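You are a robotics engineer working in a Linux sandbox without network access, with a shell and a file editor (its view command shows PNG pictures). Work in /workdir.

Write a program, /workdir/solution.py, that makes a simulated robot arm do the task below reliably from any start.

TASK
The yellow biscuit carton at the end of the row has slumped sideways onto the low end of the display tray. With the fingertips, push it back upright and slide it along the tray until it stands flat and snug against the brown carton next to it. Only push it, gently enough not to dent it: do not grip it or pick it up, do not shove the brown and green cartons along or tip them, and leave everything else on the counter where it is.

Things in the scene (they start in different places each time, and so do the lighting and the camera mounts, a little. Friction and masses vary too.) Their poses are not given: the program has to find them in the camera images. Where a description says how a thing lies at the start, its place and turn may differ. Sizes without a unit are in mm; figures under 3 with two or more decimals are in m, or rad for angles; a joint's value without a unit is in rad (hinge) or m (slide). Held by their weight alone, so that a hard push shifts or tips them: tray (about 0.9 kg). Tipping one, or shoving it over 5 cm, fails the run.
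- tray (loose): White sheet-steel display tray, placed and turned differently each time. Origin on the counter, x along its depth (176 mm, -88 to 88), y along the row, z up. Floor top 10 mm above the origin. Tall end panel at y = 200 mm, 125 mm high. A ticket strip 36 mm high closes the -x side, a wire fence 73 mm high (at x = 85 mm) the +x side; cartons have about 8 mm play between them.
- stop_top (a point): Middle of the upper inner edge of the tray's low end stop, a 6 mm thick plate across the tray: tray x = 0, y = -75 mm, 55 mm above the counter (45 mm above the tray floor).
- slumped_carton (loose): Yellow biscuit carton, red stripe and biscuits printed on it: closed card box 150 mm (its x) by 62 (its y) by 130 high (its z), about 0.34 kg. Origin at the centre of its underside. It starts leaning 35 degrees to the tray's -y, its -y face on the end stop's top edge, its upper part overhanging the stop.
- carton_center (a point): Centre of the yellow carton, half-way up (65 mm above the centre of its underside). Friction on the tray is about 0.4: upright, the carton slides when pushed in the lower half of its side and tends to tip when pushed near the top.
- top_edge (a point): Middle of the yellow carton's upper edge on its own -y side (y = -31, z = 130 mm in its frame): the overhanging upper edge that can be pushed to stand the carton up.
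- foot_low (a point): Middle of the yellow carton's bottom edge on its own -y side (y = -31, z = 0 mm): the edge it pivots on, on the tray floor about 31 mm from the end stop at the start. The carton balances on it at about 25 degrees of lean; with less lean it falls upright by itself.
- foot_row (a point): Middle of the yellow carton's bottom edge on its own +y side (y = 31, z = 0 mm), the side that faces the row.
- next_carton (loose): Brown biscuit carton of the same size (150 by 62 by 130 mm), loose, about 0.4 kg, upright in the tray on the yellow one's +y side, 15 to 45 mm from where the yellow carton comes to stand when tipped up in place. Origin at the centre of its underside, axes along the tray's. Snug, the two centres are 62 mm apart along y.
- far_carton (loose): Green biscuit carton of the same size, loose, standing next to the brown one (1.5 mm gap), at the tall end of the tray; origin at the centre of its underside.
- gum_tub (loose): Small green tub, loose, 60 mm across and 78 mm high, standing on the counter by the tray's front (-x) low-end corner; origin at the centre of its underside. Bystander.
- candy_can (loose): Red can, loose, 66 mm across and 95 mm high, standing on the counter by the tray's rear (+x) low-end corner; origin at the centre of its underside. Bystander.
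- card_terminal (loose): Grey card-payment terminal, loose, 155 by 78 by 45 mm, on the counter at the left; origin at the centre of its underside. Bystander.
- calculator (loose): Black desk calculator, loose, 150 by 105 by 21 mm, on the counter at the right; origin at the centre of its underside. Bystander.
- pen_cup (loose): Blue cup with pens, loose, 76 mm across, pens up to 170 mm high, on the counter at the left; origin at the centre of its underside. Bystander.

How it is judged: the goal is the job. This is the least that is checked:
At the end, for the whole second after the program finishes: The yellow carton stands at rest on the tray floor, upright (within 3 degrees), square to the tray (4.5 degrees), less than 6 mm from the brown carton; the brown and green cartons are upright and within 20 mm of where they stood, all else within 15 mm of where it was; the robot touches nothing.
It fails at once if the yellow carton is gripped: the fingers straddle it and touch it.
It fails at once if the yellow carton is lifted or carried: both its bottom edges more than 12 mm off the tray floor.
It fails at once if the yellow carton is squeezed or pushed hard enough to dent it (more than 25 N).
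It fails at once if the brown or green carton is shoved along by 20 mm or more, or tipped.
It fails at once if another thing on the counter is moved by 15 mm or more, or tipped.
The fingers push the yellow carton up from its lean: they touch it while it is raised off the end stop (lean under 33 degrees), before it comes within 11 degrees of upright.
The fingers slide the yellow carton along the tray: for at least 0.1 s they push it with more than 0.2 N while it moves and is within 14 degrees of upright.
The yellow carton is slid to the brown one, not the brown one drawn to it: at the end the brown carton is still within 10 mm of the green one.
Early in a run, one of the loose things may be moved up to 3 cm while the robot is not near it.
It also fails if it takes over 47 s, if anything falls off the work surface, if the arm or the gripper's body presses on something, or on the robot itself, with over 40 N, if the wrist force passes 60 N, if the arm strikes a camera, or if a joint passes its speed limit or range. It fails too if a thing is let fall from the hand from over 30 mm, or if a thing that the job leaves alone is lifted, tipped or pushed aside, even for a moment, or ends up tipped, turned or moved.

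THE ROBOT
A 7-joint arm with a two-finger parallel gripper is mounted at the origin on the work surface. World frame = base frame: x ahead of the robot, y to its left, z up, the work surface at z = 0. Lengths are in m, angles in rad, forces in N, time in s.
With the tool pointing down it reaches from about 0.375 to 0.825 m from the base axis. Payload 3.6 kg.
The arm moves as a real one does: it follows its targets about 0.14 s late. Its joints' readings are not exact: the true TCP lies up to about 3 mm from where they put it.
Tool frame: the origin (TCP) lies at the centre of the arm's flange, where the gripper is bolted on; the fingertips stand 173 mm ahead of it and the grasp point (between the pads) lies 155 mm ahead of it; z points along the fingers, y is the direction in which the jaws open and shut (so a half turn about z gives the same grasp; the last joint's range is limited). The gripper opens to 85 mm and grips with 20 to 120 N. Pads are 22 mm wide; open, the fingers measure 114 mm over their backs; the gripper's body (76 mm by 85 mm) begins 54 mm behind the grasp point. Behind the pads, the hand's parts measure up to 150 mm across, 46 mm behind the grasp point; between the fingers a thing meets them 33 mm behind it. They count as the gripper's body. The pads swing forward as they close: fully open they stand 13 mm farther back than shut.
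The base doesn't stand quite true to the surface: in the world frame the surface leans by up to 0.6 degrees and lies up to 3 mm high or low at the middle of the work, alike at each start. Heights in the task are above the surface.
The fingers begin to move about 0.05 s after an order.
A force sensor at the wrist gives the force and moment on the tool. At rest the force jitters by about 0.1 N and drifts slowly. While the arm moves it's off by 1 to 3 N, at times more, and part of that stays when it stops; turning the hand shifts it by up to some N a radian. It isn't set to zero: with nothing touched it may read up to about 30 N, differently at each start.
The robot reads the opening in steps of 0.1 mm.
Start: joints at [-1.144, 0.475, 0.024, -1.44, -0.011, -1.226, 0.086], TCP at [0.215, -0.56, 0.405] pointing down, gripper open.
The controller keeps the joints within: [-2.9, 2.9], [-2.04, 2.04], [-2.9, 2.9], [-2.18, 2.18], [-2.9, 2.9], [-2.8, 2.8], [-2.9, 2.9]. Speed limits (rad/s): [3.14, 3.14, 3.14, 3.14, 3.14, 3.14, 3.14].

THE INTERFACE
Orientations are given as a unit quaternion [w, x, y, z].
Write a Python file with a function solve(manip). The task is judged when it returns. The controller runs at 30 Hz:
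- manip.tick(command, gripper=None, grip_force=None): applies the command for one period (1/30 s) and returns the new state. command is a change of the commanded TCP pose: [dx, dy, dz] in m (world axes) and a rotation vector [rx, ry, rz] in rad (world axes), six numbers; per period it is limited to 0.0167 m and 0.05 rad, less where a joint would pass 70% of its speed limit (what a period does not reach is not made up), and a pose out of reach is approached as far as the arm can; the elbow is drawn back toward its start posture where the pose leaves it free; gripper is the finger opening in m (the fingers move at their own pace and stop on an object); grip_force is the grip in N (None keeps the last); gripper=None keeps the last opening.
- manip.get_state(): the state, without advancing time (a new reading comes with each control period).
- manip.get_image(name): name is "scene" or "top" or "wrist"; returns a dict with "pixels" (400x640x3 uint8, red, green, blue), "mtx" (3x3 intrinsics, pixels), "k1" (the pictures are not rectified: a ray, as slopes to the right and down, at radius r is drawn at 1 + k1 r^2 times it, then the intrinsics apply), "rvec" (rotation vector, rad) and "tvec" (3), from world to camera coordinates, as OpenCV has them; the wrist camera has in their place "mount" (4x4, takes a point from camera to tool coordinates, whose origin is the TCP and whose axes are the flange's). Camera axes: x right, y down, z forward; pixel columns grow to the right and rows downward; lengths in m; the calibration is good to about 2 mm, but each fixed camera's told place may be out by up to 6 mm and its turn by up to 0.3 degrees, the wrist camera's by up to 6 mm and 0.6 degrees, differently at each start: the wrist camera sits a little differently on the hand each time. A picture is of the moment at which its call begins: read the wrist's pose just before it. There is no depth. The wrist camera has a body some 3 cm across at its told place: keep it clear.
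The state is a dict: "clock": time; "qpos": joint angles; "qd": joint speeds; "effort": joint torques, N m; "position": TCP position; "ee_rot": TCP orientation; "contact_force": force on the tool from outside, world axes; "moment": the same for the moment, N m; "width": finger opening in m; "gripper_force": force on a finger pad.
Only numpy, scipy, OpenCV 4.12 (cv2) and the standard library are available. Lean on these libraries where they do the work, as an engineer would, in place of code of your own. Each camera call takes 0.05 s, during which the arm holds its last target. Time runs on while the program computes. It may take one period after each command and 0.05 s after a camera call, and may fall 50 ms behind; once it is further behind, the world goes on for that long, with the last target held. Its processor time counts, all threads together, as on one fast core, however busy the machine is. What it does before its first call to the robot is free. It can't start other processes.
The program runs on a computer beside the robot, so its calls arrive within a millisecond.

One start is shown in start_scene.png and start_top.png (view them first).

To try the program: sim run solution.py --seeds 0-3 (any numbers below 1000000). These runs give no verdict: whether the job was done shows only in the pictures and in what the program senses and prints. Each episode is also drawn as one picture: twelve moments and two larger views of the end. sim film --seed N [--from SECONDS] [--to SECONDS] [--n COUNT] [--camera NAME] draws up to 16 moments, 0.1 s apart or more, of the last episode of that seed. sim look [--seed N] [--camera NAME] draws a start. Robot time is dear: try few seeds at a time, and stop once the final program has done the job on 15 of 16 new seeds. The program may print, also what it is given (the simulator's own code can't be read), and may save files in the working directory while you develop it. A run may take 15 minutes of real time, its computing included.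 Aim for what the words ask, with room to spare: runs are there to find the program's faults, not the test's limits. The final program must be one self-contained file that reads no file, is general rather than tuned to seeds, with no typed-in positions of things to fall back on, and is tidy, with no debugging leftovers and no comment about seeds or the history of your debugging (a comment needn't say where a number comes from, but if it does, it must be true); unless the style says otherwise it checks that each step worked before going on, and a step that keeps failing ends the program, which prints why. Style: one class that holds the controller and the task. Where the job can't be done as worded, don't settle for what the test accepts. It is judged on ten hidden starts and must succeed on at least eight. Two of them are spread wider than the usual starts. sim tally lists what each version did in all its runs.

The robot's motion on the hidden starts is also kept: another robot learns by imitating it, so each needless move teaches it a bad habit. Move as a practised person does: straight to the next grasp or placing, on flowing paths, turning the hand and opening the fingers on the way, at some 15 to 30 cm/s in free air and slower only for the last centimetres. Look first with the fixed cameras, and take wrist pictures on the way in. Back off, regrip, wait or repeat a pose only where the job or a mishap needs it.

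View /workdir/start_scene.png

View /workdir/start_top.png

```bash
cd /workdir; ls -la; sim --help; sim run --help; sim look --help; sim film --help; nproc; python3 -c "import cv2,scipy,numpy;print(cv2.__version__,scipy.__version__,numpy.__version__)"
```

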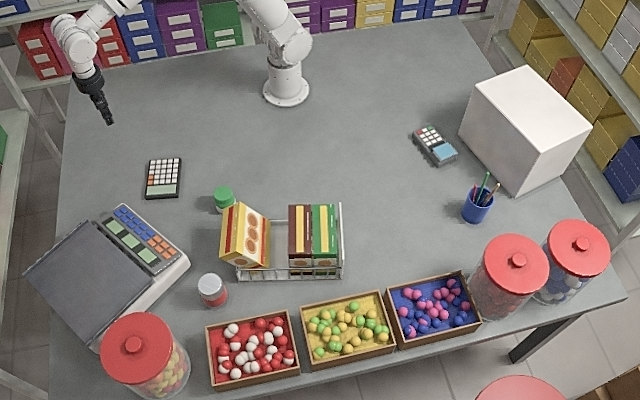

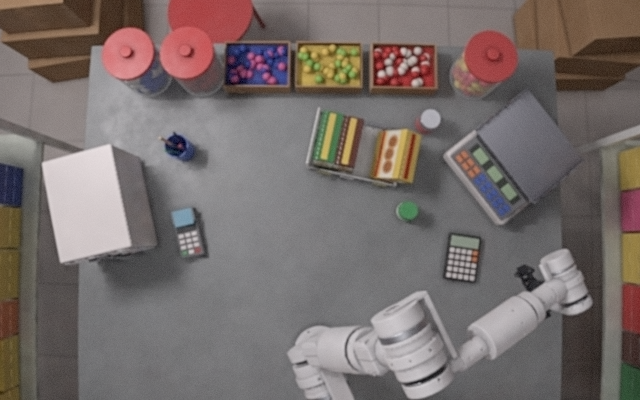

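```text
total 784
drwxr-xr-x  3 agent agent   4096 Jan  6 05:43 .
drwxr-xr-x 23 root  root    4096 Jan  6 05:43 ..
drwxr-xr-x  2 agent agent   4096 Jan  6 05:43 pics
-rw-r--r--  1 agent agent 419930 Jan  1  1970 start_scene.png
-rw-r--r--  1 agent agent 367127 Jan  1  1970 start_top.png
usage: sim [-h] {run,look,film,tally} ...

positional arguments:
  {run,look,film,tally}

options:
  -h, --help            show this help message and exit
usage: sim run [-h] [--seeds SEEDS] [--film] program

positional arguments:
  program

options:
  -h, --help     show this help message and exit
  --seeds SEEDS
  --film
usage: sim look [-h] [--seed SEED] [--camera CAMERA]

options:
  -h, --help       show this help message and exit
  --seed SEED
  --camera CAMERA
usage: sim film [-h] [--seed SEED] [--from START] [--to STOP] [--n N]
                [--camera CAMERA]

options:
  -h, --help       show this help message and exit
  --seed SEED
  --from START
  --to STOP
  --n N
  --camera CAMERA
4
4.12.0 1.16.1 2.3.5
```

```bash
cd /workdir; mkdir -p dev; cat > dev/cap.py <<'E'
import numpy as np, pickle, time, os
def solve(manip):
    s=manip.get_state()
    d={n:manip.get_image(n) for n in ("scene","top","wrist")}
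    d['state']=s
    k=len([f for f in os.listdir('/workdir/dev') if f.startswith('cap_')])
    pickle.dump(d,open('/workdir/dev/cap_%d.pkl'%k,'wb'))
    if k==0:
        print(s)
    for n in ("scene","top","wrist"):
        print(n,{a:np.round(b,4).tolist() for a,b in d[n].items() if a!='pixels'})
E
sim run dev/cap.py --seeds 0-5; ls dev pics
```

```text
seed 0: ran (1.45 s)
  peaks (forces smoothed over 0.04 s; joint_speed as a share of its limit): {'wrist_N': 0.01, 'joint_speed': 0.0}
  printed:
    scene {'mtx': [[490.165, 0.0, 315.8602], [0.0, 490.165, 190.7906], [0.0, 0.0, 1.0]], 'k1': -0.1256, 'rvec': [2.0524, 1.6548, -0.4969], 'tvec': [-0.1133, -0.3534, 1.7911]}
    top {'mtx': [[497.6054, 0.0, 325.671], [0.0, 497.6054, 195.5251], [0.0, 0.0, 1.0]], 'k1': -0.135, 'rvec': [2.1554, -2.1711, 0.1271], 'tvec': [-0.0067, 0.5217, 1.5401]}
    wrist {'mtx': [[282.2876, 0.0, 316.4782], [0.0, 282.2876, 199.4035], [0.0, 0.0, 1.0]], 'k1': -0.0193, 'mount': [[0.0006, -0.9582, -0.2861, 0.0721], [1.0, 0.0005, 0.0002, -0.0223], [-0.0, -0.2861, 0.9582, 0.0315], [0.0, 0.0, 0.0, 1.0]]}
seed 1: ran (1.45 s)
  peaks (forces smoothed over 0.04 s; joint_speed as a share of its limit): {'wrist_N': 0.01, 'joint_speed': 0.0}
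  printed:
    scene {'mtx': [[490.165, 0.0, 315.8602], [0.0, 490.165, 190.7906], [0.0, 0.0, 1.0]], 'k1': -0.1256, 'rvec': [2.0638, 1.6094, -0.4967], 'tvec': [-0.1338, -0.3492, 1.769]}
    top {'mtx': [[497.6054, 0.0, 325.671], [0.0, 497.6054, 195.5251], [0.0, 0.0, 1.0]], 'k1': -0.135, 'rvec': [2.1363, -2.1806, 0.1296], 'tvec': [0.0142, 0.5148, 1.5607]}
    wrist {'mtx': [[282.2876, 0.0, 316.4782], [0.0, 282.2876, 199.4035], [0.0, 0.0, 1.0]], 'k1': -0.0193, 'mount': [[0.0006, -0.9582, -0.2861, 0.0721], [1.0, 0.0005, 0.0002, -0.0223], [-0.0, -0.2861, 0.9582, 0.0315], [0.0, 0.0, 0.0, 1.0]]}
seed 2: ran (1.45 s)
  peaks (forces smoothed over 0.04 s; joint_speed as a share of its limit): {'wrist_N': 0.01, 'joint_speed': 0.0}
  printed:
    {'clock': 0.0, 'qpos': array([-1.14494599,  0.47925389,  0.02642008, -1.44042695, -0.00818252,
           -1.22405655,  0.08516372]), 'qd': array([ 5.36315630e-04,  3.30992430e-04,  5.23310835e-04, -2.89724820e-04,
            4.87453407e-04,  4.93185654e-04,  1.06349061e-05]), 'effort': array([-3.05610812e-01, -3.69064455e+01, -2.47424266e+00,  1.89365064e+01,
           -1.21286085e+00,  1.14467714e-01, -3.74842535e-03]), 'position': array([ 0.21626462, -0.56065095,  0.40205929]), 'ee_rot': array([-2.44129970e-03,  8.24356238e-01, -5.66066047e-01,  2.49972650e-04]), 'contact_force': array([ -0.45421587,  -4.31822908, -16.9479976 ]), 'moment': array([ 0.10274334, -0.2521919 ,  0.06071217]), 'gripper_force': 0.0, 'width': 0.085455}
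    scene {'mtx': [[490.165, 0.0, 315.8602], [0.0, 490.165, 190.7906], [0.0, 0.0, 1.0]], 'k1': -0.1256, 'rvec': [2.0593, 1.6535, -0.5186], 'tvec': [-0.101, -0.3694, 1.7906]}
    top {'mtx': [[497.6054, 0.0, 325.671], [0.0, 497.6054, 195.5251], [0.0, 0.0, 1.0]], 'k1': -0.135, 'rvec': [2.1843, -2.1554, 0.1513], 'tvec': [-0.0182, 0.5234, 1.5674]}
    wrist {'mtx': [[282.2876, 0.0, 316.4782], [0.0, 282.2876, 199.4035], [0.0, 0.0, 1.0]], 'k1': -0.0193, 'mount': [[0.0006, -0.9582, -0.2861, 0.0721], [1.0, 0.0005, 0.0002, -0.0223], [-0.0, -0.2861, 0.9582, 0.0315], [0.0, 0.0, 0.0, 1.0]]}
seed 3: ran (1.45 s)
  peaks (forces smoothed over 0.04 s; joint_speed as a share of its limit): {'wrist_N': 0.01, 'joint_speed': 0.0}
  printed:
    scene {'mtx': [[490.165, 0.0, 315.8602], [0.0, 490.165, 190.7906], [0.0, 0.0, 1.0]], 'k1': -0.1256, 'rvec': [2.0591, 1.6491, -0.5072], 'tvec': [-0.1012, -0.3731, 1.7929]}
    top {'mtx': [[497.6054, 0.0, 325.671], [0.0, 497.6054, 195.5251], [0.0, 0.0, 1.0]], 'k1': -0.135, 'rvec': [2.1951, -2.1448, 0.0984], 'tvec': [0.0026, 0.5012, 1.5764]}
    wrist {'mtx': [[282.2876, 0.0, 316.4782], [0.0, 282.2876, 199.4035], [0.0, 0.0, 1.0]], 'k1': -0.0193, 'mount': [[0.0006, -0.9582, -0.2861, 0.0721], [1.0, 0.0005, 0.0002, -0.0223], [-0.0, -0.2861, 0.9582, 0.0315], [0.0, 0.0, 0.0, 1.0]]}
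seed 4: ran (1.45 s)
  peaks (forces smoothed over 0.04 s; joint_speed as a share of its limit): {'wrist_N': 0.01, 'joint_speed': 0.0}
  printed:
    scene {'mtx': [[490.165, 0.0, 315.8602], [0.0, 490.165, 190.7906], [0.0, 0.0, 1.0]], 'k1': -0.1256, 'rvec': [2.0472, 1.6335, -0.5258], 'tvec': [-0.1237, -0.3262, 1.7959]}
    top {'mtx': [[497.6054, 0.0, 325.671], [0.0, 497.6054, 195.5251], [0.0, 0.0, 1.0]], 'k1': -0.135, 'rvec': [2.1643, -2.1373, 0.1214], 'tvec': [0.0064, 0.5245, 1.5592]}
    wrist {'mtx': [[282.2876, 0.0, 316.4782], [0.0, 282.2876, 199.4035], [0.0, 0.0, 1.0]], 'k1': -0.0193, 'mount': [[0.0006, -0.9582, -0.2861, 0.0721], [1.0, 0.0005, 0.0002, -0.0223], [-0.0, -0.2861, 0.9582, 0.0315], [0.0, 0.0, 0.0, 1.0]]}
seed 5: ran (1.45 s)
  peaks (forces smoothed over 0.04 s; joint_speed as a share of its limit): {'wrist_N': 0.01, 'joint_speed': 0.0}
  printed:
    scene {'mtx': [[490.165, 0.0, 315.8602], [0.0, 490.165, 190.7906], [0.0, 0.0, 1.0]], 'k1': -0.1256, 'rvec': [2.0453, 1.6601, -0.4936], 'tvec': [-0.102, -0.3671, 1.7859]}
    top {'mtx': [[497.6054, 0.0, 325.671], [0.0, 497.6054, 195.5251], [0.0, 0.0, 1.0]], 'k1': -0.135, 'rvec': [2.1542, -2.1876, 0.1358], 'tvec': [-0.0004, 0.5098, 1.5544]}
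    wrist {'mtx': [[282.2876, 0.0, 316.4782], [0.0, 282.2876, 199.4035], [0.0, 0.0, 1.0]], 'k1': -0.0193, 'mount': [[0.0006, -0.9582, -0.2861, 0.0721], [1.0, 0.0005, 0.0002, -0.0223], [-0.0, -0.2861, 0.9582, 0.0315], [0.0, 0.0, 0.0, 1.0]]}
6 run
dev:
cap.py
cap_0.pkl
cap_1.pkl
cap_2.pkl
cap_3.pkl
cap_4.pkl
cap_5.pkl

pics:
```

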